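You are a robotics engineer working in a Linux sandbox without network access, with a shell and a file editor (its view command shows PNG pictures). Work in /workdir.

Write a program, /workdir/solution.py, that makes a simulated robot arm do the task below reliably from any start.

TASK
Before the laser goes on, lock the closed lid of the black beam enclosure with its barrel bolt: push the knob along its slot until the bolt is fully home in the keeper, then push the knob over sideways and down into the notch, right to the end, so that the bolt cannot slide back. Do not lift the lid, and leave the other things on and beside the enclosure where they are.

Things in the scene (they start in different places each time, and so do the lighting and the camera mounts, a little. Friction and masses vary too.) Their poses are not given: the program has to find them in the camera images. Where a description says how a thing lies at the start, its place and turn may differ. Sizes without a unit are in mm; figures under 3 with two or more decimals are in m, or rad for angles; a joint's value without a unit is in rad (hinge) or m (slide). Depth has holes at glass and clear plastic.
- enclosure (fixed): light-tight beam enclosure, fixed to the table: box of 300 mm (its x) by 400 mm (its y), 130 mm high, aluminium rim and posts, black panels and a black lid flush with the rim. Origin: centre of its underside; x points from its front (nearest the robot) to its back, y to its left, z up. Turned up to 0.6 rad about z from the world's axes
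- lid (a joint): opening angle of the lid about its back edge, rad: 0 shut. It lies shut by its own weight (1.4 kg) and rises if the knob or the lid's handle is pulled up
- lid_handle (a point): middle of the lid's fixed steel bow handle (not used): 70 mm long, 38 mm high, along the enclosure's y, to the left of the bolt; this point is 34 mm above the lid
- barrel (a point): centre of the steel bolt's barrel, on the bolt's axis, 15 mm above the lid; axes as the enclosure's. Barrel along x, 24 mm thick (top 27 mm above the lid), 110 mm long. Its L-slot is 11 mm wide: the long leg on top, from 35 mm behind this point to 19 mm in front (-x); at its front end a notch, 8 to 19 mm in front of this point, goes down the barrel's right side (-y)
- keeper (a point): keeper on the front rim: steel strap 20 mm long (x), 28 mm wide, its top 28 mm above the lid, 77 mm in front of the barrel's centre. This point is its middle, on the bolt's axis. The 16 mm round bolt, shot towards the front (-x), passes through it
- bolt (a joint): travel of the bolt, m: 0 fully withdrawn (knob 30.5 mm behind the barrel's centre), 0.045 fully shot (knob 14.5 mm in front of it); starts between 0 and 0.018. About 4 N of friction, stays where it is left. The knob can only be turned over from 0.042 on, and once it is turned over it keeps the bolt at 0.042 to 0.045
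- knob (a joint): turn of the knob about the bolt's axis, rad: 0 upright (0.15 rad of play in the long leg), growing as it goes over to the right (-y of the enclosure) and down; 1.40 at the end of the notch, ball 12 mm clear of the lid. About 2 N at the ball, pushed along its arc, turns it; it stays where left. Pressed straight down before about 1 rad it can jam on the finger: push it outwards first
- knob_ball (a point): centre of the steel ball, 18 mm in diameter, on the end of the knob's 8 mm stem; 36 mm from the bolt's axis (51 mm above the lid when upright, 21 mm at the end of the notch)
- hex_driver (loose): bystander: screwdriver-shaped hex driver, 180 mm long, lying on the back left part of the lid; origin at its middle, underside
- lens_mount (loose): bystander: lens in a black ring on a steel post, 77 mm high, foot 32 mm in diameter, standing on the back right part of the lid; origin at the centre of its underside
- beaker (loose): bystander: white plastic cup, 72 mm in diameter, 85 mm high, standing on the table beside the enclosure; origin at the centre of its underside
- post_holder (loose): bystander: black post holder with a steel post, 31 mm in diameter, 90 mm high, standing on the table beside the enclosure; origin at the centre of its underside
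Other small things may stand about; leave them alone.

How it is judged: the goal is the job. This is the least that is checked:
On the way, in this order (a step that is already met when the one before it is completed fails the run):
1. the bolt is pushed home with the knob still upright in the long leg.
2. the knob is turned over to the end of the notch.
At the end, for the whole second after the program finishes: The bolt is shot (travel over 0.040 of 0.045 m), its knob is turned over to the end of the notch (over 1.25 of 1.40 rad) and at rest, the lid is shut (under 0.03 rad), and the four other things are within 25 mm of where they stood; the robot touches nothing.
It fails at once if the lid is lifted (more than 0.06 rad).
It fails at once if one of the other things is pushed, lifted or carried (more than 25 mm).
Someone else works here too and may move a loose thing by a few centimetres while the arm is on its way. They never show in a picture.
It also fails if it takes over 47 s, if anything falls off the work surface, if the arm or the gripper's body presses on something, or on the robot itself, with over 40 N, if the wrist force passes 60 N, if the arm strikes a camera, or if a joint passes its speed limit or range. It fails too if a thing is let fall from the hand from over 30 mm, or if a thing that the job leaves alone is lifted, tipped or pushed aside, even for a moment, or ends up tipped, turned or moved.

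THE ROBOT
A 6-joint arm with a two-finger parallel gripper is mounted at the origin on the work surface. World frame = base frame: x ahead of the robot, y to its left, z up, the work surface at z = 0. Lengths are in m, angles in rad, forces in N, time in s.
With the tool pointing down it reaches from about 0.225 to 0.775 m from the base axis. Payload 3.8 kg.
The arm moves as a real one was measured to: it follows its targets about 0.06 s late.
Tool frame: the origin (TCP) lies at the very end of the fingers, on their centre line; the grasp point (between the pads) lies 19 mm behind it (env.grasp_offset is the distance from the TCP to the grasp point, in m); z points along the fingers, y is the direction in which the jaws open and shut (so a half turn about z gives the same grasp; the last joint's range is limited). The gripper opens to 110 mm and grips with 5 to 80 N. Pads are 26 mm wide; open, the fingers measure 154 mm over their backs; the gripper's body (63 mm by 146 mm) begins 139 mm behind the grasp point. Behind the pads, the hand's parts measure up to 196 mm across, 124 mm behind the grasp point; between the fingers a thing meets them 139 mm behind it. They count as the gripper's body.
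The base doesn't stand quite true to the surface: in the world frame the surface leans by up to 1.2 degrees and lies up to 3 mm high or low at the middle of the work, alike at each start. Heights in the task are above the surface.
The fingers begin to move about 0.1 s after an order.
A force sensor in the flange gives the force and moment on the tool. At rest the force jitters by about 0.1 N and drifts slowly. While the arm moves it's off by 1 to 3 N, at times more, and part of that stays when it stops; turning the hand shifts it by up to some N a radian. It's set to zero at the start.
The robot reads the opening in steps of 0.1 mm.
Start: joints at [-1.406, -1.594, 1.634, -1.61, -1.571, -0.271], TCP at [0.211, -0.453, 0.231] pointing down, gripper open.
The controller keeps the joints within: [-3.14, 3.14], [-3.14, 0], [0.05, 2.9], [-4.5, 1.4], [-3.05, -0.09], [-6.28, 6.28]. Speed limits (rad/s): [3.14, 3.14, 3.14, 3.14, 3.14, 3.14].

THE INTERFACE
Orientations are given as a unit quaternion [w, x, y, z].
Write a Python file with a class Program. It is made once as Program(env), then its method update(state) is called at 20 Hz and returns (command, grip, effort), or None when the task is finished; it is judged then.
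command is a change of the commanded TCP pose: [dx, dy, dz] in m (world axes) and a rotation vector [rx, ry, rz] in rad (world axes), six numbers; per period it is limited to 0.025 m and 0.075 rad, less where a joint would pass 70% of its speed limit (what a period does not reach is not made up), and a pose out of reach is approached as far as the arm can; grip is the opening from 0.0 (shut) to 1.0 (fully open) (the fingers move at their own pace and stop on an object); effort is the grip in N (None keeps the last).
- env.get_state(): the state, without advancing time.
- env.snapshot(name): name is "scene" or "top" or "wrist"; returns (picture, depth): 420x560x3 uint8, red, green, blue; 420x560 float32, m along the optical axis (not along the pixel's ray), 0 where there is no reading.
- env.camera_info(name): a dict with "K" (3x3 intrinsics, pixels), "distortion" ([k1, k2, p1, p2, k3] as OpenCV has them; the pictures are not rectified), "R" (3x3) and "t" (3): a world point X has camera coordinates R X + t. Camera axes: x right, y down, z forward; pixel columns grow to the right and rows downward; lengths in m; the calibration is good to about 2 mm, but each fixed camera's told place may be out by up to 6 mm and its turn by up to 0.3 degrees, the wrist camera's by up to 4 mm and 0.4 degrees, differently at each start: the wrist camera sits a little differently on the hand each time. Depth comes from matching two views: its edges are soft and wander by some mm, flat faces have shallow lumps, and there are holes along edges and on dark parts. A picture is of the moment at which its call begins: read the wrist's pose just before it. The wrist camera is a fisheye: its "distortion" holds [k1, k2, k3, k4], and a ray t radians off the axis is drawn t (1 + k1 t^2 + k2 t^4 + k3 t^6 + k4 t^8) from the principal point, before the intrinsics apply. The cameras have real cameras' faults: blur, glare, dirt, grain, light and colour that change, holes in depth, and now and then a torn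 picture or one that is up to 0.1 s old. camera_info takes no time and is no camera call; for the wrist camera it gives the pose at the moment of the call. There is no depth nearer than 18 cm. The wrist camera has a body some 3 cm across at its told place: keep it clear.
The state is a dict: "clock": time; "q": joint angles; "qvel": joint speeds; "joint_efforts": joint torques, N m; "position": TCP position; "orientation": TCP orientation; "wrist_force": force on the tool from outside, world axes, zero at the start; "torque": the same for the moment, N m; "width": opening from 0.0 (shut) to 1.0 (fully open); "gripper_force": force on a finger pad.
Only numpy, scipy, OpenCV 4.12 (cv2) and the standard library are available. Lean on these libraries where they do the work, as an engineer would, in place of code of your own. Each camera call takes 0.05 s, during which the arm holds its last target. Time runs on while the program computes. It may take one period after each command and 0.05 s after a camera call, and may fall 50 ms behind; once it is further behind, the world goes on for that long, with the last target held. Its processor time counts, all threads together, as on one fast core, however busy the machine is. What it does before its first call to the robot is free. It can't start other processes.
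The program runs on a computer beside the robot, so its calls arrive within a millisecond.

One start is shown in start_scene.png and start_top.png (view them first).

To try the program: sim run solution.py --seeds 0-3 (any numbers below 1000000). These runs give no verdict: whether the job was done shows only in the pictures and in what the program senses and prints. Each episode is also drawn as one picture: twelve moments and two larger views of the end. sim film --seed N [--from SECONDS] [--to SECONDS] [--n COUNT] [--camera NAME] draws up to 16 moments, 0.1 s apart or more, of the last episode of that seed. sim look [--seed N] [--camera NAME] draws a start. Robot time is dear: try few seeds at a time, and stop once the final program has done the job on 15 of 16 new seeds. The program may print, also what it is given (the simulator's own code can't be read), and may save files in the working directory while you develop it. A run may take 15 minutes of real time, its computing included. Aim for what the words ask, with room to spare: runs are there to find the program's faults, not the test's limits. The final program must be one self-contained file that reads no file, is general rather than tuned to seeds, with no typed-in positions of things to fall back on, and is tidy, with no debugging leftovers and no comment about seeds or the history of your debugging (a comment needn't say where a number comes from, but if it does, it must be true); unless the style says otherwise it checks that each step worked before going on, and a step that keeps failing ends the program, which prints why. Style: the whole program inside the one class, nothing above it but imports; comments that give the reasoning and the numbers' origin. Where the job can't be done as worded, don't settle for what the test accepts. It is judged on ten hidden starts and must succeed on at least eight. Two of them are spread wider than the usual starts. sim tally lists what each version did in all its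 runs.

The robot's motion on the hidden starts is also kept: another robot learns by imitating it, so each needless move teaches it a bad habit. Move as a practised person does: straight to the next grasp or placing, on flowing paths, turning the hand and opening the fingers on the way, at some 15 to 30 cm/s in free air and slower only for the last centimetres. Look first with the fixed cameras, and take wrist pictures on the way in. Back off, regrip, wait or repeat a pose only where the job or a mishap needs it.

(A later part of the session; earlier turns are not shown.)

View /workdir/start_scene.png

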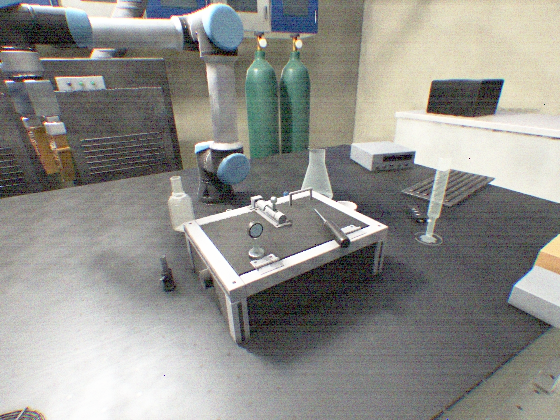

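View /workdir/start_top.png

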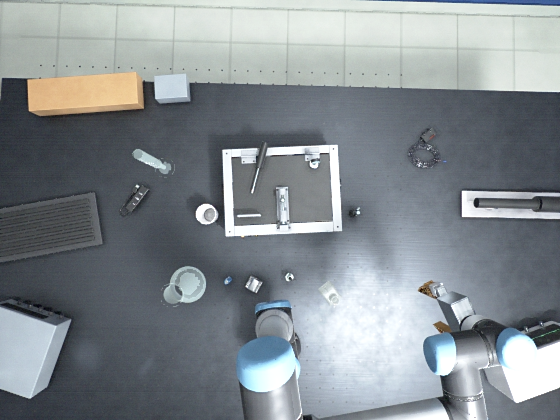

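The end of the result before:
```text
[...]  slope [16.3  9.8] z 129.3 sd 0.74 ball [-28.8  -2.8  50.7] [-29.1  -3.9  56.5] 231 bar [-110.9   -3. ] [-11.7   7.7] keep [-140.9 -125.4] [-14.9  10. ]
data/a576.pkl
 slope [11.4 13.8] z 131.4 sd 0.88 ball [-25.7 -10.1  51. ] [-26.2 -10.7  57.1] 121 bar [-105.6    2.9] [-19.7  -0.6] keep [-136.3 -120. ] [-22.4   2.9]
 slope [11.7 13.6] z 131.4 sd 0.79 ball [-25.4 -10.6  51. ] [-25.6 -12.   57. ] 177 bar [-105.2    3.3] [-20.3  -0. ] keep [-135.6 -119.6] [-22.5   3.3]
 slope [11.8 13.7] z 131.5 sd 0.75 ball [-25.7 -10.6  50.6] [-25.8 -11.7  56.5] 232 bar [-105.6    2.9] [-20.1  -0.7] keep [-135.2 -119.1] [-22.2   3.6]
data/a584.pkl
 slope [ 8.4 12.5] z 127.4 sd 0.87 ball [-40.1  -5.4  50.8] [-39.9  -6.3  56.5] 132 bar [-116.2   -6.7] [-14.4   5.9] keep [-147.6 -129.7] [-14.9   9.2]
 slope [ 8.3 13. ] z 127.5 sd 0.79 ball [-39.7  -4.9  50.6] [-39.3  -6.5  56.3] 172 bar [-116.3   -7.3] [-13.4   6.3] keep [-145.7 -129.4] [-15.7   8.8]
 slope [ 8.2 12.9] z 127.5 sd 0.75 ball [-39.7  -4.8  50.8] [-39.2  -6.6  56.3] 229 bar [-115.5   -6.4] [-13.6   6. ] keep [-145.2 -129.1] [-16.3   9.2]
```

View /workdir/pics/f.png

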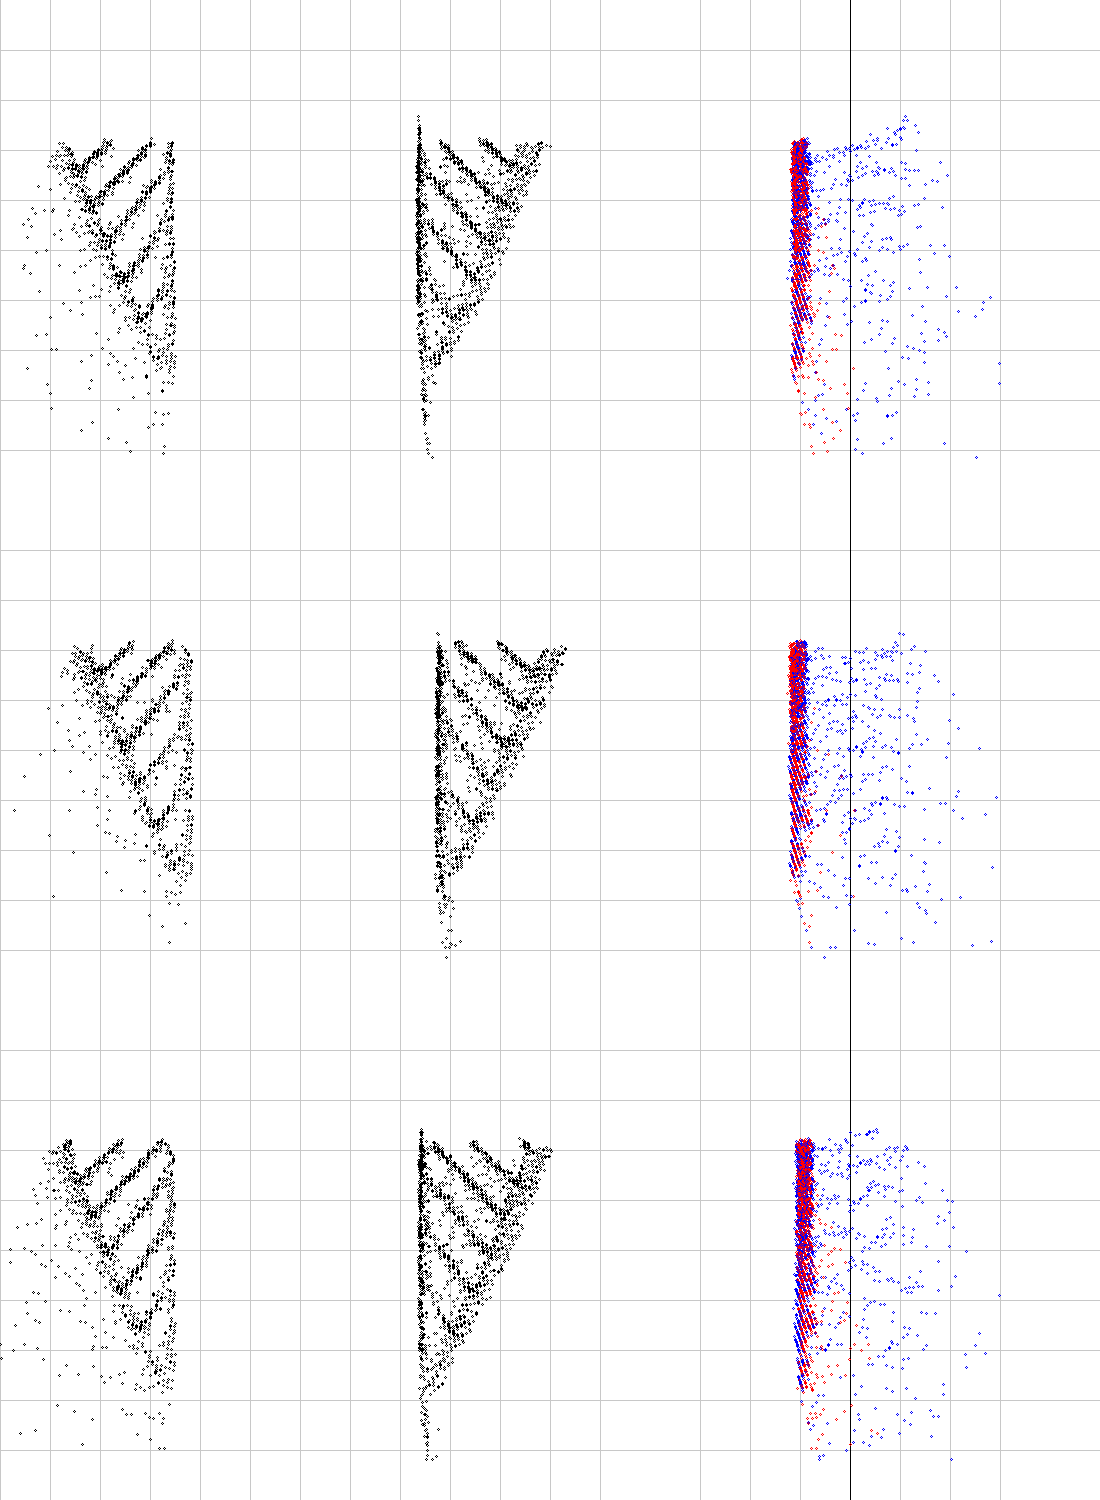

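```bash
cd /workdir; cat > solution.py <<'E'
import cv2
import numpy as np
from scipy.interpolate import BPoly
from scipy.optimize import least_squares
from scipy.spatial.transform import Rotation


class Program:
    """Shoots the enclosure's barrel bolt and turns its knob down into the notch.

    The top camera finds the enclosure, and the wrist camera finds the knob on the way in.
    The ball is taken lightly between the pads with the jaws along the bolt. The rear pad then
    pushes it home, and the same hold pushes it round its arc: the ball only spins about the
    line between the pads, so the hand need not turn or regrip, and it cannot jam under a
    fingertip. Both end stops are felt, and a last picture checks the result.

    The bolt's frame has its origin at the barrel's centre and the enclosure's axes.
    """

    DT = 0.05

    # Sizes from the task description (m, rad).
    BOX = np.array([0.300, 0.400])
    LID_HEIGHT = 0.130
    AXIS_HEIGHT = 0.015
    BARREL_RADIUS = 0.012
    BARREL_LENGTH = 0.110
    BALL_RADIUS = 0.009
    KNOB_LENGTH = 0.036
    BALL_WITHDRAWN_X = 0.0305
    BALL_HOME_X = -0.0145
    NOTCH_END = 1.40
    FULL_OPENING = 0.110

    # The tips reach this far below the ball's centre. At the end of the notch that centre is
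    # 21 mm above the lid, so half of that leaves the same room for error either way.
    PINCH_DEPTH = 0.0105
    OPENING = 0.046      # 14 mm clear on each side of the ball
    GRIP = 15.0          # N: well above the bolt's 4 N, yet the ball slips before a load gets high
    FREE_SPEED = 0.28    # m/s
    WORK_SPEED = 0.06    # m/s, while pushing the knob
    FEEL_SPEED = 0.012   # m/s, over the last millimetres before an end stop
    STOP_FORCE = 11.0    # N: above the friction (4 N) plus the sensor's error in motion (3 N)
    ATTEMPTS = 3

    class Failure(Exception):
        """A step that could not be put right."""

    def __init__(self, env):
        self.env = env
        self.state = None
        self.target = None       # commanded TCP position
        self.yaw = None          # commanded heading of the jaws
        self.opening = self.FULL_OPENING
        self.force_zero = np.zeros(3)
        self.axes = None         # the enclosure's axes, as columns
        self.barrel = None       # the barrel's centre
        self.ball = None         # the ball's centre
        self.steps = self.job()

    def update(self, state):
        self.state = state
        try:
            return next(self.steps, None)
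        except self.Failure as why:
            print(f"Giving up: {why}.")
            return None

    def job(self):
        self.target = np.array(self.state["position"])
        jaws = Rotation.from_quat(self.state["orientation"], scalar_first=True).apply([0, 1, 0])
        self.yaw = np.arctan2(jaws[1], jaws[0])
        self.find_enclosure()
        yield from self.fly_in()
        for _ in range(self.ATTEMPTS):
            fault = yield from self.descend()
            fault = fault or (yield from self.pinch())
            fault = fault or (yield from self.push_home())
            fault = fault or (yield from self.turn_over())
            yield from self.let_go()
            self.look_at_rest()
            travel, turn = self.knob_joints(self.ball)
            report = f"travel {travel * 1000:.0f} mm, knob at {turn:.2f} rad"
            if travel > 0.040 and turn > self.NOTCH_END - 0.08:
                print(f"Locked: {report}.")
                return
            fault = fault or "the knob is not at the end of the notch"
            print(f"Not locked: {fault} ({report}).")
        raise self.Failure(f"{fault}, after {self.ATTEMPTS} attempts")

    # ------------------------------------------------------------------ seeing

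    def cloud(self, camera, window=np.s_[:, :]):
        """World points of one picture's depth readings, and their pixels (row, column)."""
        info = self.env.camera_info(camera)
        depth = self.env.snapshot(camera)[1]
        valid = np.zeros(depth.shape, bool)
        valid[window] = depth[window] > 0
        rows, cols = np.nonzero(valid)
        if not len(rows):
            return np.empty((0, 3)), np.empty((0, 2), int)
        undistort = cv2.fisheye.undistortPoints if camera == "wrist" else cv2.undistortPoints
        rays = undistort(np.c_[cols, rows].astype(float)[:, None], info["K"], info["distortion"])
        points = np.c_[rays[:, 0], np.ones(len(rows))] * depth[rows, cols, None]
        return (points - info["t"]) @ info["R"], np.c_[rows, cols]

    @staticmethod
    def fit_plane(points):
        """(a, b, c) of z = a x + b y + c through most of the points, outliers trimmed."""
        design = np.c_[points[:, :2], np.ones(len(points))]
        keep = np.ones(len(points), bool)
        for _ in range(5):
            plane = np.linalg.lstsq(design[keep], points[keep, 2], rcond=None)[0]
            error = points[:, 2] - design @ plane
            keep = np.abs(error) <= 2.5 * error[keep].std()
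        return plane

    def find_enclosure(self):
        """Sets the enclosure's axes, and the barrel and ball roughly, from the top camera."""
        for _ in range(5):
            if self.fit_enclosure(*self.cloud("top")):
                return
        raise self.Failure("the top camera does not show the enclosure")

    def fit_enclosure(self, points, pixels):
        # The band takes in the lid with all that is on it, whatever the table's lean,
        # and leaves out the things beside it (90 mm high at most).
        raised = (points[:, 2] > self.LID_HEIGHT - 0.025) & (points[:, 2] < self.LID_HEIGHT + 0.1)
        points, pixels = points[raised], pixels[raised]
        mask = np.zeros((420, 560), np.uint8)
        mask[tuple(pixels.T)] = 1
        mask = cv2.morphologyEx(mask, cv2.MORPH_CLOSE, np.ones((5, 5)))
        mask = cv2.morphologyEx(mask, cv2.MORPH_OPEN, np.ones((9, 9)))
        count, labels = cv2.connectedComponents(mask)
        for label in range(1, count):
            inside = labels[tuple(pixels.T)] == label
            if inside.sum() < 3000:   # the lid covers some 10000 pixels
                continue
            blob = points[inside]
            plane = self.fit_plane(blob[::5])
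            flat = np.abs(blob[:, 2] - blob[:, :2] @ plane[:2] - plane[2]) < 0.012
            centre, size, degrees = cv2.minAreaRect(blob[flat, :2].astype(np.float32))
            if np.abs(np.sort(size) - self.BOX).max() > 0.03:
                continue
            # x is along the short side and points away from the robot.
            yaw = np.radians((degrees + 90 * (size[0] > size[1]) + 90) % 180 - 90)
            rim = cv2.erode(mask, np.ones((5, 5)))[tuple(pixels[inside].T)] == 0
            x, y, yaw = self.fit_outline(blob[rim & flat, :2], centre, yaw)
            up = np.r_[-plane[:2], 1.0]
            back = np.array([np.cos(yaw), np.sin(yaw), plane[:2] @ [np.cos(yaw), np.sin(yaw)]])
            axes = np.c_[back, np.cross(up, back), up]
            self.axes = axes / np.linalg.norm(axes, axis=0)
            if self.fit_rough_bolt(blob, np.array([x, y, plane @ [x, y, 1]])):
                return True
        return False

    def fit_outline(self, rim, centre, yaw):
        """(x, y, yaw) of the rectangle through the rim points; depth edges wander, so all count."""
        def distance(p):
            c, s = np.cos(p[2]), np.sin(p[2])
            local = (rim - p[:2]) @ [[c, -s], [s, c]]
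            return (np.abs(local) - self.BOX / 2).max(axis=1) + p[3]

        return least_squares(distance, [*centre, yaw, 0.0], loss="soft_l1", f_scale=0.003).x[:3]

    def fit_rough_bolt(self, points, lid_centre):
        """The barrel is the long ridge that runs back from the keeper on the front rim."""
        local = (points - lid_centre) @ self.axes
        # Front half of the lid; the handle is no higher than the barrel, but lies across x.
        ridge = local[(local[:, 0] < 0) & (local[:, 2] > 0.015) & (local[:, 2] < 0.065)]
        if len(ridge) < 60:
            return False
        across = ridge[:, 1]
        neighbours = np.abs(across[:, None] - across) < self.BARREL_RADIUS + 0.003
        ridge = ridge[neighbours[neighbours.sum(axis=1).argmax()]]
        if len(ridge) < 60:
            return False
        # The keeper's front face is 10 + 77 mm from the barrel's centre.
        x = np.percentile(ridge[:, 0], 1) + 0.087
        self.barrel = lid_centre + self.axes @ [x, ridge[:, 1].mean(), self.AXIS_HEIGHT]
        # The bolt starts with 0 to 18 mm of travel: aim at the middle until the wrist sees it.
        self.ball = self.barrel + self.axes @ [self.BALL_WITHDRAWN_X - 0.009, 0, self.KNOB_LENGTH]
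        return True

    def look(self):
        """Rows (barrel, ball) from one wrist picture, or None if it does not show them well."""
        # With the hand over the knob, the bolt lies in the middle of the picture.
        points, _ = self.cloud("wrist", np.s_[130:270, 190:390])
        local = (points - self.barrel) @ self.axes
        local = local[(np.abs(local[:, :2]) < [0.075, 0.065]).all(axis=1) & (local[:, 2] < 0.06)]
        lid = local[np.abs(local[:, 2] + self.AXIS_HEIGHT) < 0.02]
        if len(lid) < 1500:
            return None
        # Only the height is taken from the lid: this patch is too small to improve on its lean.
        rise = np.median(lid[:, 2]) + self.AXIS_HEIGHT
        local[:, 2] -= rise
        barrel = self.fit_barrel(local)
        if barrel is None:
            return None
        ball = self.fit_ball(local - barrel)
        if ball is None:
            return None
        return self.barrel + (np.array([barrel, barrel + ball]) + [0, 0, rise]) @ self.axes.T

    def fit_barrel(self, local):
        """The barrel's centre, among points whose z is 0 on the bolt's axis."""
        x, y, z = local.T
        top = local[(z > 0.004) & (z < self.BARREL_RADIUS + 0.003) & (np.abs(y) < 0.022)]
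        if len(top) < 300:
            return None
        # A 12 mm gap parts the barrel from the keeper: take the longest unbroken run along x.
        top = top[np.argsort(top[:, 0])]
        dense = top[5:, 0] - top[:-5, 0] < 0.0015   # stray points on depth edges lie thinner
        top = top[2:-3][dense]
        top = max(np.split(top, np.nonzero(np.diff(top[:, 0]) > 0.006)[0] + 1), key=len)
        if len(top) < 300 or abs(np.ptp(top[:, 0]) - self.BARREL_LENGTH) > 0.007:
            return None
        middle = (top[0, 0] + top[-1, 0]) / 2
        ends = top[np.abs(top[:, 0] - middle) > 0.025]   # mostly clear of the slot
        fit = least_squares(lambda p: np.hypot(ends[:, 1] - p[0], ends[:, 2]) - self.BARREL_RADIUS,
                            [np.median(ends[:, 1])], loss="soft_l1", f_scale=0.0005)
        return np.array([middle, fit.x[0], 0.0])

    def fit_ball(self, local):
        """The ball's centre in the bolt's frame, wherever it is along the slot or the notch."""
        x, y, z = local.T
        ring = np.abs(np.hypot(y, z) - self.KNOB_LENGTH - 0.002) < self.BALL_RADIUS
        along = (x > self.BALL_HOME_X - 0.012) & (x < self.BALL_WITHDRAWN_X + 0.012)
        cap = local[ring & along & (z > 0) & (y < 0.016)]
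        if len(cap) < 40:
            return None
        guess = np.median(cap, axis=0) - [0, 0, 0.7 * self.BALL_RADIUS]
        fit = least_squares(lambda p: np.linalg.norm(cap - p, axis=1) - self.BALL_RADIUS,
                            guess, loss="cauchy", f_scale=0.0007)
        on_sphere = (np.abs(fit.fun) < 0.0015).sum()
        if on_sphere < 40 or abs(np.hypot(*fit.x[1:]) - self.KNOB_LENGTH) > 0.004:
            return None
        return fit.x

    def look_at_rest(self):
        for _ in range(6):
            seen = self.look()
            if seen is not None:
                self.barrel, self.ball = seen
                return
        raise self.Failure("the wrist camera does not show the barrel and the ball")

    def knob_joints(self, ball):
        """The bolt's travel and the knob's turn for a place of the ball."""
        x, y, z = (ball - self.barrel) @ self.axes
        return self.BALL_WITHDRAWN_X - x, np.arctan2(-y, z)

    # ------------------------------------------------------------------ moving

    def command(self, target, yaw=None):
        yaw = self.yaw if yaw is None else yaw
        change = np.r_[target - self.target, 0.0, 0.0, yaw - self.yaw]
        self.target, self.yaw = np.array(target), yaw
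        return change, self.opening / self.FULL_OPENING, self.GRIP

    def force(self):
        """Force on the fingers along the enclosure's axes."""
        return (self.state["wrist_force"] - self.force_zero) @ self.axes

    def pinch_point(self):
        return self.ball - [0, 0, self.PINCH_DEPTH]

    def give_way(self, force):
        """A period's move that eases a load; the first 2 N may be the sensor's error."""
        load = force - np.clip(force, -2.0, 2.0)
        return np.clip(3e-4 * load, -0.01, 0.01) * self.DT

    def fly_in(self):
        """One arch to above the knob, ending on the way down, with two pictures at its end."""
        start, start_yaw = self.target, self.yaw
        # Jaws along the bolt, with the camera on the notch's side.
        end_yaw = np.arctan2(self.axes[1, 0], self.axes[0, 0])
        end = self.pinch_point() + [0, 0, 0.06]
        # The arch rises at once, as glassware on the table has no depth readings.
        controls = [start, start + 0.15 * (end - start) + [0, 0, 0.09], end + [0, 0, 0.10],
                    end + [0, 0, 0.07], end]
        path = BPoly(np.array(controls)[:, None], [0, 1])(np.linspace(0, 1, 200))
        length = np.r_[0, np.cumsum(np.linalg.norm(np.diff(path, axis=0), axis=1))]
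        self.opening = self.OPENING
        done = self.speed = 0.0
        self.sightings = []
        while done < length[-1]:
            left = length[-1] - done
            self.speed = min(self.FREE_SPEED, self.speed + 0.7 * self.DT,
                             np.sqrt(0.08 ** 2 + 2 * 0.3 * left))
            done += self.speed * self.DT
            turned = min(done / (length[-1] - 0.08), 1.0)
            yaw = start_yaw + (end_yaw - start_yaw) * turned ** 2 * (3 - 2 * turned)
            yield self.command([np.interp(done, length, axis) for axis in path.T], yaw)
            if left < 0.03 and not self.sightings:
                self.sightings.append(self.look())
        # A picture may be torn or 0.1 s old, so it counts only once a second one agrees.
        for _ in range(8):
            seen = self.look()
            for earlier in self.sightings:
                if seen is not None and earlier is not None and np.abs(seen - earlier).max() < 0.0025:
                    self.barrel, self.ball = (seen + earlier) / 2
                    return
            self.sightings.append(seen)
            self.speed = 0.0
            yield self.command(self.target)
        raise self.Failure("the wrist pictures do not agree on the barrel and the ball")

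    def descend(self):
        """Down around the ball; the sideways error is taken out while still above it."""
        # 2 mm forward, so that the closing jaws nudge the bolt the way it is free to go.
        goal = self.pinch_point() - 0.002 * self.axes[:, 0]
        self.force_zero = np.array(self.state["wrist_force"])
        sideways = np.zeros(2)
        while np.linalg.norm(goal - self.target) > 0.0003:
            if self.force()[2] > 12.0:
                return "the fingers met something on the way down"
            gap = goal - self.target
            self.speed = min(0.10, self.speed + 0.7 * self.DT, np.sqrt(2 * 0.12 * abs(gap[2])))
            sideways = 0.3 * sideways + 0.25 * gap[:2]
            drop = np.clip(gap[2], -self.speed * self.DT, self.speed * self.DT)
            if abs(gap[2]) < 0.006:
                # The fingers start 0.1 s late, so they are told just before the hand arrives.
                self.opening = 0.0
            yield self.command(self.target + np.r_[sideways, drop])
        return None

    def pinch(self):
        self.opening = 0.0
        last = np.inf
        for _ in range(30):
            width = self.state["width"] * self.FULL_OPENING
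            if width > 2 * self.BALL_RADIUS + 0.006:   # not touching yet
                self.force_zero = np.array(self.state["wrist_force"])
            elif last - width < 0.0004:
                break
            last = width
            yield self.command(self.target)
        if abs(width - 2 * self.BALL_RADIUS) > 0.004:
            return f"the jaws stopped at {width * 1000:.0f} mm, not on the ball"
        return None

    def push_home(self):
        """Along the slot until the end stop is felt."""
        _, turn = self.knob_joints(self.ball)
        if turn > 0.4:   # already in the notch, which it can only enter with the bolt home
            return None
        speed = 0.0
        while True:
            force = self.force()
            left = (self.target - self.barrel) @ self.axes[:, 0] - self.BALL_HOME_X
            # The wrist camera may be out by 4 mm and 0.4 degrees: 6 mm at the knob.
            if force[0] > self.STOP_FORCE and left < 0.006:
                return None
            if force[0] > 2.5 * self.STOP_FORCE:
                return "the bolt stuck short of home"
            if left < -0.010:
                return "the bolt's end stop was not felt"
            speed = min(self.WORK_SPEED, speed + 0.4 * self.DT,
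                        max(self.FEEL_SPEED, 6.0 * (left - 0.003)))
            step = np.r_[-speed * self.DT, self.give_way(force[1:])]
            yield self.command(self.target + self.axes @ step)

    def turn_over(self):
        """Round the ball's arc, outwards and then down, until the end of the notch is felt."""
        _, turn = self.knob_joints(self.ball)
        speed = 0.0
        while True:
            force = self.force()
            radial = np.array([0, -np.sin(turn), np.cos(turn)])
            tangent = np.array([0, -np.cos(turn), -np.sin(turn)])
            resistance = -force @ tangent
            left = (self.NOTCH_END - turn) * self.KNOB_LENGTH
            if resistance > self.STOP_FORCE and left < 0.004:
                return None
            if resistance > 2 * self.STOP_FORCE:
                return "the knob stuck short of the end of the notch"
            if left < -0.006:   # any further and the tips would near the lid
                return "the end of the notch was not felt"
            speed = min(self.WORK_SPEED, speed + 0.3 * self.DT,
                        max(self.FEEL_SPEED, 6.0 * left))
            new_turn = turn + speed * self.DT / self.KNOB_LENGTH
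            step = self.KNOB_LENGTH * (np.array([0, -np.sin(new_turn), np.cos(new_turn)]) - radial)
            step += radial * self.give_way(force @ radial)
            step[0] += self.give_way(force[0])
            turn = new_turn
            yield self.command(self.target + self.axes @ step)

    def let_go(self):
        """Opens, and rises straight to where the wrist camera sees the whole bolt."""
        self.opening = self.OPENING
        for _ in range(20):
            if self.state["width"] * self.FULL_OPENING > 2 * self.BALL_RADIUS + 0.005:
                break
            yield self.command(self.target)
        start = self.target
        rise = self.barrel[2] + 0.095 - start[2]
        for share in np.linspace(0, 1, 17)[1:]:
            yield self.command(start + [0, 0, rise * share ** 2 * (3 - 2 * share)])
        for _ in range(2):   # the arm's lag, so that even an old picture is a still one
            yield self.command(self.target)
        self.speed = 0.0
E
cat > dev/off.py <<'E'
import sys,pickle,glob,time,numpy as np
sys.path.insert(0,'.');from solution import Program
np.set_printoptions(precision=1,suppress=True)
class Env:
    def camera_info(s,n): return s.d[0]
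    def snapshot(s,n): return s.d[1:]
e=Env()
for f in sorted(glob.glob('data/[sa]*.pkl')):
    L=pickle.load(open(f,'rb'));p=Program(e);e.d=L['top'];t=time.process_time();p.find_enclosure()
    print(f,round(time.process_time()-t,3),p.barrel*1e3,np.degrees(np.arctan2(p.axes[1,0],p.axes[0,0])).round(2),p.axes[:,2]*1e3)
    for w in L.get('w',[]):
        e.d=w[2:];t=time.process_time();r=p.look()
        print('   ',round(time.process_time()-t,3),None if r is None else ((r[0]-p.barrel)@p.axes*1e3,(r[1]-r[0])@p.axes*1e3))
E
OMP_NUM_THREADS=1 python3 dev/off.py
```

```text
data/a548.pkl 0.043 [ 504.2 -138.2  143.4] -32.42 [-11.5 -11.3 999.9]
    0.007 (array([-3.7, -1.2,  0.8]), array([27. , -0.9, 35.2]))
    0.007 (array([-5.3, -1.5,  0.8]), array([28.3, -1.1, 35.6]))
    0.007 (array([-5.1, -1.6,  0.7]), array([28.6, -1.2, 35.5]))
data/a576.pkl 0.043 [524.5 138.  138.4] 9.63 [-10.3 -16.3 999.8]
    0.011 (array([ 1.3, -4.7,  7.4]), array([26.4, -0.3, 35.8]))
    0.011 (array([ 1.4, -4.9,  7.5]), array([26.4, -0.6, 35.7]))
    0.011 (array([ 1.3, -4.8,  7.6]), array([26.3, -0.8, 35.3]))
data/a584.pkl 0.048 [535.7 -65.8 148.4] -29.11 [-17.1 -11.6 999.8]
    0.01 (array([-9.1, -1.2, -5.7]), array([23.1, -2. , 35.3]))
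    0.01 (array([-8.1, -1.1, -5.5]), array([22.5, -1.6, 35. ]))
    0.011 (array([-8.1, -1.2, -5.4]), array([22.6, -1.5, 35.2]))
data/s0.pkl 0.047 [524.5 138.  138.4] 9.63 [-10.3 -16.3 999.8]
data/s1.pkl 0.045 [ 504.2 -138.2  143.4] -32.42 [-11.5 -11.3 999.9]
data/s2.pkl 0.045 [535.7 -65.8 148.4] -29.11 [-17.1 -11.6 999.8]
data/s3.pkl 0.05 [ 497.8 -117.3  145.9] 17.6 [-12.1  -6.7 999.9]
data/s4.pkl 0.046 [510.5 -33.8 136.2] -34.88 [ -9.  -10.6 999.9]
data/s5.pkl 0.048 [525.4 190.3 142.6] -20.08 [-12.4 -11.2 999.9]
data/s6.pkl 0.046 [524.7 124.4 145.8] -0.09 [-17.7 -10.8 999.8]
data/s7.pkl 0.038 [ 524.2 -149.6  148.3] -0.56 [-13.6  -6.  999.9]
```

```bash
cd /workdir; cat > dev/mk.sh <<'E'
cp solution.py dev/logged.py
cat >> dev/logged.py <<'F'

import pickle
_Base = Program
class _Env:
    def __init__(s, env, log): s.e=env; s.log=log
    def camera_info(s,n):
        s.i=s.e.camera_info(n); return s.i
    def snapshot(s,n):
        t=s.e.get_state(); r=s.e.snapshot(n); s.log['pics'].append((n,t,s.i)+tuple(r)); return r
class Program(_Base):
    def __init__(s, env):
        s.log={'pics':[],'rows':[],'looks':[]}
        super().__init__(_Env(env,s.log))
    def look(s):
        b=s.barrel.copy(); r=super().look(); s.log['looks'].append((s.state['clock'],b,r)); return r
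    def update(s, st):
        r=super().update(st)
        g=s.steps; name='end'
        while g is not None and g.gi_frame is not None:
            name=g.gi_code.co_name; g=g.gi_yieldfrom
        s.log['rows'].append((name,st,s.target.copy(),s.force_zero.copy(),s.barrel,s.ball))
        if r is None:
            s.log['axes']=s.axes
            f='/workdir/data/r%d_%d.pkl'%tuple(np.round(s.barrel[:2]*100)); pickle.dump(s.log,open(f,'wb')); print(f)
        return r
F
E
cat > dev/show.py <<'E'
import sys,pickle,numpy as np
np.set_printoptions(precision=1,suppress=True,linewidth=170,floatmode='fixed')
L=pickle.load(open(sys.argv[1],'rb'));A=L['axes'];B=[r[4] for r in L['rows'] if r[0]=='pinch'][0]
for t,b,r in L['looks']: print('look',round(t,2),None if r is None else ((r-B)@A*1e3).tolist() and ((r-B)@A*1e3).ravel())
pp=None
for n,st,tg,z,_,_ in L['rows']:
    p=st['position'];v=0 if pp is None else np.linalg.norm(p-pp[0])/(st['clock']-pp[1]);pp=p,st['clock']
    if n=='fly_in' and len(sys.argv)<3: continue
    print(f"{st['clock']:.2f} {n:9s} v{v*100:4.1f}",(p-B)@A*1e3,(tg-B)@A*1e3,'F',(st['wrist_force']-z)@A,f"w{st['width']*110:.1f} g{st['gripper_force']:.1f}")
E
sh dev/mk.sh; sim run dev/logged.py --seeds 0; python3 dev/show.py data/r*.pkl all
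```

```text
seed 0: ran (8.7 s)
  peaks (forces smoothed over 0.04 s; joint_speed as a share of its limit): {'wrist_N': 13.73, 'joint_speed': 0.51}
  printed:
    Giving up: the wrist camera does not show the barrel and the ball.
    /workdir/data/r50_-14.pkl
seed 0 drawn, picture: /workdir/pics/film_12_0.png
1 run
look 2.05 [ 0.1  0.1 -0.0 28.7 -0.9 35.5]
look 2.3 [-0.1 -0.1  0.0 28.9 -1.3 35.6]
look 7.1 None
look 7.1 None
look 7.1 None
look 7.1 None
look 7.1 None
look 7.1 None
0.00 fly_in    v 0.0 [ -72.9 -420.2   93.9] [ -72.7 -419.2   95.2] F [0.0 0.0 0.0] w110.0 g0.0
0.10 fly_in    v 0.4 [ -72.9 -420.0   94.1] [ -72.1 -417.0   97.9] F [-0.1 -0.8 -0.6] w110.0 g0.0
0.15 fly_in    v 3.5 [ -72.7 -418.9   95.4] [ -71.3 -413.4  101.7] F [-0.8 -0.5 -0.9] w110.0 g0.0
0.20 fly_in    v 7.0 [ -72.2 -416.6   98.0] [ -70.1 -408.3  106.3] F [-2.1 -1.0 -1.6] w100.9 g0.0
0.25 fly_in    v10.6 [ -71.3 -413.0  101.8] [ -68.5 -401.5  111.5] F [-0.2 -0.8 -1.4] w84.2 g0.0
0.30 fly_in    v14.1 [ -70.1 -407.8  106.4] [ -66.4 -392.8  117.1] F [-1.1 -2.1  0.0] w64.7 g0.0
0.35 fly_in    v17.6 [ -68.4 -400.9  111.7] [ -63.9 -382.3  122.8] F [-1.7  0.8  0.7] w52.5 g0.0
0.40 fly_in    v21.1 [ -66.3 -392.2  117.2] [ -61.0 -369.9  128.5] F [-1.2 -2.0  0.6] w48.3 g0.0
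0.45 fly_in    v24.7 [ -63.7 -381.6  123.0] [ -58.0 -357.1  133.5] F [ 0.1 -1.0  0.8] w46.8 g0.0
0.50 fly_in    v27.5 [ -60.8 -369.4  128.6] [ -54.9 -344.2  137.9] F [ 0.3 -0.6  0.6] w46.2 g0.0
0.55 fly_in    v28.2 [ -57.7 -356.7  133.7] [ -51.8 -331.1  141.9] F [-0.2  0.3 -1.9] w46.1 g0.0
0.60 fly_in    v28.1 [ -54.7 -343.7  138.2] [ -48.7 -318.0  145.4] F [-0.1 -1.2  0.2] w46.0 g0.0
0.65 fly_in    v28.1 [ -51.6 -330.5  142.1] [ -45.6 -304.7  148.6] F [-0.7  1.4  0.5] w46.0 g0.0
0.70 fly_in    v28.0 [ -48.4 -317.3  145.6] [ -42.4 -291.4  151.4] F [ 0.1 -0.9 -0.1] w46.0 g0.0
0.75 fly_in    v28.0 [ -45.3 -304.0  148.8] [ -39.3 -278.0  153.9] F [ 0.2 -2.2  1.2] w46.0 g0.0
0.80 fly_in    v28.0 [ -42.2 -290.7  151.6] [ -36.1 -264.5  156.2] F [ 0.9  0.1 -1.1] w46.0 g0.0
0.85 fly_in    v28.0 [ -39.0 -277.3  154.1] [ -32.9 -251.0  158.2] F [ 3.9 -0.9  0.3] w46.0 g0.0
0.90 fly_in    v28.0 [ -35.8 -263.9  156.4] [ -29.7 -237.5  160.0] F [ 2.5 -0.9 -0.6] w46.0 g0.0
0.95 fly_in    v28.0 [ -32.6 -250.4  158.3] [ -26.5 -224.0  161.5] F [ 3.0 -1.5 -1.1] w46.0 g0.0
1.00 fly_in    v28.0 [ -29.4 -236.8  160.1] [ -23.3 -210.4  162.8] F [ 3.4  0.5 -1.4] w46.0 g0.0
1.05 fly_in    v28.0 [ -26.2 -223.3  161.6] [ -20.1 -196.8  163.8] F [ 3.9  0.3 -0.1] w46.0 g0.0
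1.10 fly_in    v28.0 [ -23.0 -209.7  162.8] [ -16.9 -183.2  164.6] F [ 4.4  0.2 -0.8] w46.0 g0.0
1.15 fly_in    v28.0 [ -19.8 -196.1  163.9] [ -13.6 -169.6  165.2] F [ 5.6  0.5 -0.2] w46.0 g0.0
1.20 fly_in    v28.0 [ -16.6 -182.5  164.7] [ -10.4 -156.0  165.5] F [ 5.6  2.0 -1.0] w46.0 g0.0
1.25 fly_in    v28.0 [ -13.4 -168.9  165.3] [  -7.2 -142.4  165.6] F [ 5.1 -0.7  0.3] w46.0 g0.0
1.30 fly_in    v28.0 [ -10.1 -155.3  165.6] [  -4.0 -128.7  165.4] F [ 4.2 -1.6 -0.4] w46.0 g0.0
1.35 fly_in    v28.0 [  -6.9 -141.7  165.7] [  -0.7 -115.1  164.9] F [ 4.9 -0.1 -2.3] w46.0 g0.0
1.40 fly_in    v28.0 [  -3.7 -128.1  165.4] [   2.5 -101.5  164.0] F [ 5.0  1.5 -0.9] w46.0 g0.0
1.45 fly_in    v28.0 [  -0.5 -114.5  164.9] [  5.7 -88.0 162.6] F [ 7.4 -2.3 -0.3] w46.0 g0.0
1.50 fly_in    v28.0 [   2.7 -100.9  163.9] [  8.9 -74.5 160.8] F [ 6.1  1.0 -0.1] w46.0 g0.0
1.55 fly_in    v28.0 [  6.0 -87.3 162.6] [ 12.0 -61.0 158.4] F [ 6.2 -0.1  0.2] w46.0 g0.0
1.60 fly_in    v28.0 [  9.2 -73.8 160.7] [ 15.1 -48.2 155.3] F [6.4 0.6 0.2] w46.0 g0.0
1.65 fly_in    v27.8 [ 12.3 -60.5 158.2] [ 17.9 -36.4 151.4] F [7.2 0.9 1.0] w46.0 g0.0
1.70 fly_in    v26.9 [ 15.3 -47.8 155.1] [ 20.4 -25.7 146.6] F [ 7.3 -1.0  0.2] w46.0 g0.0
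1.75 fly_in    v25.5 [ 18.1 -36.0 151.1] [ 22.6 -16.4 140.7] F [ 6.8  0.5 -0.6] w46.0 g0.0
1.80 fly_in    v23.9 [ 20.6 -25.3 146.3] [ 24.4  -8.9 133.7] F [ 6.9 -0.6  0.1] w46.0 g0.0
1.85 fly_in    v22.4 [ 22.8 -16.1 140.3] [ 25.6  -3.5 125.8] F [8.6 0.2 0.0] w46.0 g0.0
1.90 fly_in    v20.6 [ 24.5  -8.8 133.3] [ 26.4  -0.3 117.6] F [8.6 0.1 0.6] w46.0 g0.0
1.95 fly_in    v19.2 [ 25.7  -3.5 125.4] [ 26.8   1.4 109.7] F [ 8.8  1.5 -0.5] w46.0 g0.0
2.00 fly_in    v17.6 [ 26.4  -0.2 117.3] [ 27.0   2.1 102.4] F [ 7.5 -0.3 -0.3] w46.0 g0.0
2.05 fly_in    v16.3 [ 26.8   1.5 109.3] [27.0  2.3 95.9] F [ 8.9  0.4 -0.4] w46.0 g0.0
2.15 fly_in    v 8.8 [ 26.8   2.2 100.6] [27.0  2.3 90.1] F [ 6.5 -0.5  1.7] w46.0 g0.0
2.20 fly_in    v 9.5 [27.2  2.3 95.8] [27.0  2.2 85.2] F [ 6.3 -1.5  0.7] w46.0 g0.0
2.25 fly_in    v11.4 [27.1  2.3 90.1] [27.0  2.2 84.7] F [ 7.4 -0.9  0.3] w46.0 g0.0
2.30 descend   v 8.9 [26.8  2.2 85.7] [27.0  1.5 79.7] F [0.0 0.0 0.0] w46.0 g0.0
2.40 descend   v 2.2 [27.1  2.0 83.5] [27.0  0.8 74.7] F [ 1.2 -0.2  4.0] w46.0 g0.0
2.45 descend   v 7.6 [27.3  1.5 79.8] [26.9  0.2 69.8] F [0.6 0.1 2.6] w46.0 g0.0
2.50 descend   v10.3 [27.1  0.8 74.7] [26.9 -0.2 64.8] F [ 1.0 -1.2  1.4] w46.0 g0.0
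2.55 descend   v10.3 [27.0  0.2 69.6] [26.9 -0.5 59.9] F [ 1.3 -0.9  2.0] w46.0 g0.0
2.60 descend   v10.1 [26.9 -0.3 64.6] [26.9 -0.7 55.3] F [ 1.3 -1.5  1.7] w46.0 g0.0
2.65 descend   v 9.7 [26.9 -0.5 59.7] [26.9 -0.8 51.0] F [ 1.8 -0.6  1.8] w46.0 g0.0
2.70 descend   v 9.2 [26.9 -0.7 55.1] [26.9 -0.9 47.1] F [ 0.6 -0.5  0.8] w46.0 g0.0
2.75 descend   v 8.5 [26.8 -0.8 50.8] [26.8 -1.0 43.5] F [ 0.9 -0.3  1.3] w46.0 g0.0
2.80 descend   v 7.9 [26.8 -0.9 46.9] [26.8 -1.0 40.1] F [ 1.9 -0.6  1.1] w46.0 g0.0
2.85 descend   v 7.2 [26.8 -1.0 43.3] [26.8 -1.1 37.1] F [ 1.8 -1.7  2.3] w46.0 g0.0
2.90 descend   v 6.6 [26.8 -1.0 40.0] [26.8 -1.1 34.4] F [ 2.1 -0.7  2.2] w46.0 g0.0
2.95 descend   v 6.0 [26.8 -1.1 37.0] [26.8 -1.2 32.0] F [ 1.6 -0.1  2.6] w46.0 g0.0
3.00 descend   v 5.4 [26.8 -1.1 34.3] [26.8 -1.2 30.0] F [ 1.5 -1.7  2.0] w46.0 g0.0
3.05 descend   v 4.7 [26.8 -1.2 31.9] [26.8 -1.2 28.3] F [ 2.1 -0.6  2.0] w46.0 g0.0
3.10 descend   v 4.1 [26.7 -1.2 29.9] [26.8 -1.2 26.9] F [1.5 0.3 2.0] w46.0 g0.0
3.15 descend   v 3.3 [26.8 -1.2 28.2] [26.8 -1.3 25.8] F [ 1.8 -1.0  1.1] w46.0 g0.0
3.20 descend   v 2.8 [26.8 -1.2 26.8] [26.8 -1.3 25.1] F [ 1.3 -1.4  1.9] w36.9 g0.0
3.25 pinch     v 2.1 [26.7 -1.3 25.8] [26.8 -1.3 25.1] F [ 2.0 -1.0  2.1] w20.2 g1.1
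3.30 pinch     v 0.8 [27.0 -1.3 25.4] [26.8 -1.3 25.1] F [-0.8 -1.0  9.3] w14.1 g15.0
3.35 push_home v 0.1 [27.0 -1.3 25.5] [25.8 -1.3 25.2] F [ 0.0 -0.9  8.6] w14.1 g15.0
3.40 push_home v 0.3 [26.8 -1.3 25.6] [23.8 -1.3 25.3] F [ 2.4 -0.9  6.9] w14.1 g15.0
3.45 push_home v 1.4 [26.1 -1.2 25.7] [20.8 -1.3 25.3] F [ 6.0 -0.5  4.1] w14.1 g15.0
3.50 push_home v 4.0 [24.1 -1.2 25.6] [17.8 -1.3 25.3] F [6.2 0.7 2.6] w14.1 g15.0
3.55 push_home v 5.6 [21.3 -1.2 25.6] [14.8 -1.3 25.3] F [ 6.3 -0.4  1.8] w14.1 g15.0
3.60 push_home v 6.1 [18.3 -1.2 25.6] [11.8 -1.3 25.3] F [ 5.6 -0.7  1.1] w14.1 g15.0
3.65 push_home v 6.0 [15.3 -1.2 25.6] [ 8.8 -1.3 25.3] F [ 5.8 -0.6  1.4] w14.1 g15.0
3.70 push_home v 6.0 [12.2 -1.2 25.6] [ 5.8 -1.3 25.3] F [ 6.1 -0.5  2.1] w14.1 g15.0
3.75 push_home v 6.0 [ 9.2 -1.3 25.6] [ 2.8 -1.3 25.3] F [ 5.9 -0.2  1.0] w14.1 g15.0
3.80 push_home v 6.0 [ 6.2 -1.3 25.6] [-0.2 -1.3 25.3] F [ 6.7 -0.8  2.5] w14.1 g15.0
3.85 push_home v 6.0 [ 3.2 -1.3 25.6] [-3.2 -1.3 25.4] F [ 6.5 -0.9  2.5] w14.1 g15.0
3.90 push_home v 6.0 [ 0.2 -1.3 25.6] [-5.7 -1.3 25.4] F [ 6.7 -0.9  1.2] w14.1 g15.0
3.95 push_home v 5.8 [-2.7 -1.3 25.6] [-7.4 -1.3 25.4] F [ 5.3 -0.5  1.6] w14.1 g15.0
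4.00 push_home v 4.8 [-5.1 -1.3 25.7] [-8.7 -1.3 25.4] F [ 4.2 -0.6  1.8] w14.1 g15.0
4.05 push_home v 3.6 [-6.9 -1.3 25.7] [-9.5 -1.3 25.4] F [ 5.1 -0.5  1.6] w14.1 g15.0
4.10 push_home v 2.4 [-8.1 -1.3 25.7] [-10.1  -1.3  25.4] F [ 5.3 -0.9  2.4] w14.1 g15.0
4.15 push_home v 1.7 [-9.0 -1.3 25.7] [-10.7  -1.3  25.4] F [ 5.1 -0.6  2.6] w14.1 g15.0
4.20 push_home v 1.3 [-9.6 -1.3 25.7] [-11.3  -1.3  25.4] F [ 5.5 -0.5  2.9] w14.1 g15.0
4.25 push_home v 1.2 [-10.2  -1.3  25.7] [-11.9  -1.3  25.4] F [ 6.1 -0.5  2.9] w14.1 g15.0
4.30 push_home v 1.2 [-10.8  -1.3  25.7] [-12.5  -1.3  25.4] F [ 6.1 -0.5  2.3] w14.1 g15.0
4.35 push_home v 1.2 [-11.4  -1.3  25.7] [-13.1  -1.3  25.4] F [ 5.8 -1.3  1.6] w14.1 g15.0
4.40 push_home v 1.2 [-12.0  -1.3  25.7] [-13.7  -1.3  25.4] F [ 5.0 -1.2  2.0] w14.1 g15.0
4.45 push_home v 1.2 [-12.6  -1.3  25.7] [-14.3  -1.3  25.4] F [ 5.6 -0.6  1.6] w14.1 g15.0
4.50 push_home v 1.2 [-13.2  -1.3  25.7] [-14.9  -1.3  25.4] F [ 5.9 -0.9  2.4] w14.1 g15.0
4.55 push_home v 1.2 [-13.8  -1.3  25.7] [-15.5  -1.3  25.4] F [ 5.7 -0.5  2.6] w14.1 g15.0
4.60 push_home v 0.8 [-14.2  -1.3  25.8] [-16.1  -1.3  25.4] F [ 9.8 -0.5  0.5] w14.1 g15.0
4.65 turn_over v 0.6 [-14.5  -1.3  25.8] [-15.9  -2.0  25.4] F [13.2 -0.6 -1.8] w14.2 g15.0
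4.70 turn_over v 0.4 [-14.6  -1.5  25.9] [-15.8  -3.5  25.3] F [14.6  1.0 -2.5] w14.2 g15.0
4.75 turn_over v 1.2 [-14.5  -2.1  25.8] [-15.6  -5.7  25.0] F [14.4  1.1 -1.5] w14.2 g15.0
4.80 turn_over v 2.8 [-14.4  -3.5  25.7] [-15.4  -8.7  24.4] F [12.3  2.3 -0.8] w14.1 g15.0
4.85 turn_over v 4.4 [-14.3  -5.7  25.4] [-15.3 -11.6  23.6] F [11.5  2.3  1.7] w14.1 g15.0
4.90 turn_over v 5.6 [-14.2  -8.4  24.9] [-15.2 -14.4  22.5] F [9.9 2.8 3.6] w14.1 g15.0
4.95 turn_over v 6.0 [-14.1 -11.3  24.1] [-15.1 -17.1  21.2] F [8.6 2.9 4.1] w14.1 g15.0
5.00 turn_over v 6.1 [-14.1 -14.2  23.0] [-15.0 -19.7  19.7] F [7.9 1.7 4.8] w14.1 g15.0
5.05 turn_over v 6.0 [-14.1 -16.9  21.8] [-14.9 -22.1  18.0] F [7.2 1.4 5.6] w14.1 g15.0
5.10 turn_over v 6.1 [-14.0 -19.6  20.2] [-14.8 -24.5  16.1] F [5.5 0.6 5.2] w14.1 g15.0
5.15 turn_over v 6.1 [-14.0 -22.1  18.5] [-14.8 -26.6  14.0] F [ 4.9 -0.8  5.4] w14.1 g15.0
5.20 turn_over v 6.1 [-13.9 -24.4  16.6] [-14.7 -28.6  11.8] F [ 6.0 -0.8  5.8] w14.1 g15.0
5.25 turn_over v 6.1 [-13.9 -26.6  14.5] [-14.7 -30.4   9.4] F [ 6.3 -1.7  6.6] w14.1 g15.0
5.30 turn_over v 6.1 [-13.9 -28.6  12.3] [-14.6 -31.9   6.8] F [6.0 0.1 5.6] w14.1 g15.0
5.35 turn_over v 6.1 [-13.8 -30.5   9.8] [-14.6 -33.3   4.1] F [ 4.8 -0.5  7.4] w14.1 g15.0
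5.40 turn_over v 6.1 [-13.8 -32.1   7.3] [-14.5 -34.3   1.7] F [ 4.1 -1.3  5.4] w14.1 g15.0
5.45 turn_over v 5.9 [-13.8 -33.4   4.6] [-14.5 -34.9  -0.1] F [ 4.8 -2.5  6.7] w14.1 g15.0
5.50 turn_over v 5.2 [-13.8 -34.5   2.3] [-14.5 -35.3  -1.3] F [ 4.9 -3.0  5.2] w14.1 g15.0
5.55 turn_over v 3.8 [-13.8 -35.1   0.5] [-14.4 -35.5  -2.2] F [ 5.1 -2.0  6.4] w14.1 g15.0
5.60 turn_over v 2.7 [-13.7 -35.5  -0.8] [-14.4 -35.7  -2.8] F [ 4.6 -2.7  5.6] w14.1 g15.0
5.65 turn_over v 1.9 [-13.7 -35.8  -1.7] [-14.3 -35.8  -3.4] F [ 4.1 -2.7  5.7] w14.1 g15.0
5.70 turn_over v 1.3 [-13.7 -35.9  -2.3] [-14.3 -35.9  -3.9] F [ 4.4 -2.8  5.3] w14.1 g15.0
5.75 turn_over v 1.2 [-13.7 -36.1  -2.9] [-14.3 -36.1  -4.5] F [ 4.8 -2.5  5.6] w14.1 g15.0
5.80 turn_over v 1.2 [-13.7 -36.2  -3.5] [-14.2 -36.2  -5.1] F [ 4.0 -2.3  5.3] w14.1 g15.0
5.85 turn_over v 1.2 [-13.6 -36.4  -4.1] [-14.2 -36.3  -5.7] F [ 4.0 -2.2  5.1] w14.1 g15.0
5.90 turn_over v 1.2 [-13.6 -36.5  -4.7] [-14.2 -36.4  -6.3] F [ 4.2 -2.8  5.7] w14.1 g15.0
5.95 turn_over v 1.2 [-13.6 -36.6  -5.3] [-14.1 -36.4  -6.9] F [ 4.5 -2.4  5.3] w14.1 g15.0
6.00 turn_over v 1.1 [-13.6 -36.6  -5.9] [-14.1 -36.5  -7.5] F [ 3.0 -1.5 10.1] w14.1 g15.0
6.05 let_go    v 0.8 [-13.5 -36.7  -6.2] [-14.1 -36.5  -7.5] F [ 0.5 -1.8 14.0] w14.1 g15.0
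6.10 let_go    v 0.6 [-13.4 -36.7  -6.5] [-14.1 -36.5  -7.5] F [-0.3 -0.9 15.3] w14.1 g15.0
6.15 let_go    v 0.0 [-13.4 -36.7  -6.5] [-14.1 -36.5  -7.5] F [-0.1 -1.2 14.9] w14.1 g15.0
6.20 let_go    v 1.2 [-13.8 -36.6  -7.0] [-14.1 -36.5  -6.3] F [ 1.4 -0.4  1.9] w23.2 g0.0
6.25 let_go    v 0.9 [-14.2 -36.5  -7.2] [-14.1 -36.4  -3.1] F [ 1.3 -0.9  1.0] w37.1 g0.0
6.30 let_go    v 2.4 [-14.3 -36.5  -6.0] [-14.1 -36.4   2.0] F [ 0.9 -1.4  0.5] w42.9 g0.0
6.35 let_go    v 6.3 [-14.4 -36.4  -2.8] [-14.1 -36.3   8.6] F [ 1.1 -0.8  1.2] w44.9 g0.0
6.40 let_go    v10.2 [-14.3 -36.4   2.3] [-14.0 -36.1  16.4] F [ 1.0 -1.2 -0.1] w45.6 g0.0
6.45 let_go    v13.3 [-14.3 -36.3   8.9] [-14.0 -36.0  25.1] F [ 0.6 -0.4  0.5] w45.9 g0.0
6.50 let_go    v15.7 [-14.2 -36.1  16.8] [-14.0 -35.8  34.4] F [ 0.0 -2.2  0.5] w46.0 g0.0
6.55 let_go    v17.5 [-14.1 -36.0  25.5] [-13.9 -35.7  44.1] F [ 0.3 -2.7  0.7] w46.0 g0.0
6.60 let_go    v18.7 [-14.0 -35.8  34.9] [-13.9 -35.5  53.7] F [ 1.4 -2.0  1.1] w46.0 g0.0
6.65 let_go    v19.3 [-13.9 -35.7  44.5] [-13.9 -35.4  63.0] F [ 2.5 -0.5  1.1] w46.0 g0.0
6.70 let_go    v19.2 [-13.8 -35.5  54.1] [-13.8 -35.3  71.7] F [3.1 0.4 2.5] w46.0 g0.0
6.75 let_go    v18.6 [-13.7 -35.4  63.4] [-13.8 -35.1  79.5] F [ 1.3 -1.0  2.4] w46.0 g0.0
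6.80 let_go    v17.3 [-13.7 -35.3  72.1] [-13.8 -35.0  86.1] F [ 0.7 -1.4  1.6] w46.0 g0.0
6.85 let_go    v15.5 [-13.6 -35.1  79.8] [-13.7 -35.0  91.2] F [ 2.4 -0.0  3.2] w46.0 g0.0
6.90 let_go    v13.1 [-13.6 -35.0  86.3] [-13.7 -34.9  94.5] F [ 0.9 -1.4  5.2] w46.0 g0.0
6.95 let_go    v10.0 [-13.5 -35.0  91.3] [-13.7 -34.9  95.6] F [ 0.8 -1.3  3.4] w46.0 g0.0
7.00 let_go    v 6.4 [-13.5 -34.9  94.5] [-13.7 -34.9  95.6] F [ 0.7 -0.7  2.6] w46.0 g0.0
7.05 let_go    v 2.5 [-13.5 -34.9  95.7] [-13.7 -34.9  95.6] F [ 1.5 -1.4  2.2] w46.0 g0.0
7.10 end       v 0.3 [-13.6 -34.9  95.8] [-13.7 -34.9  95.6] F [ 0.8 -0.7  1.5] w46.0 g0.0
```

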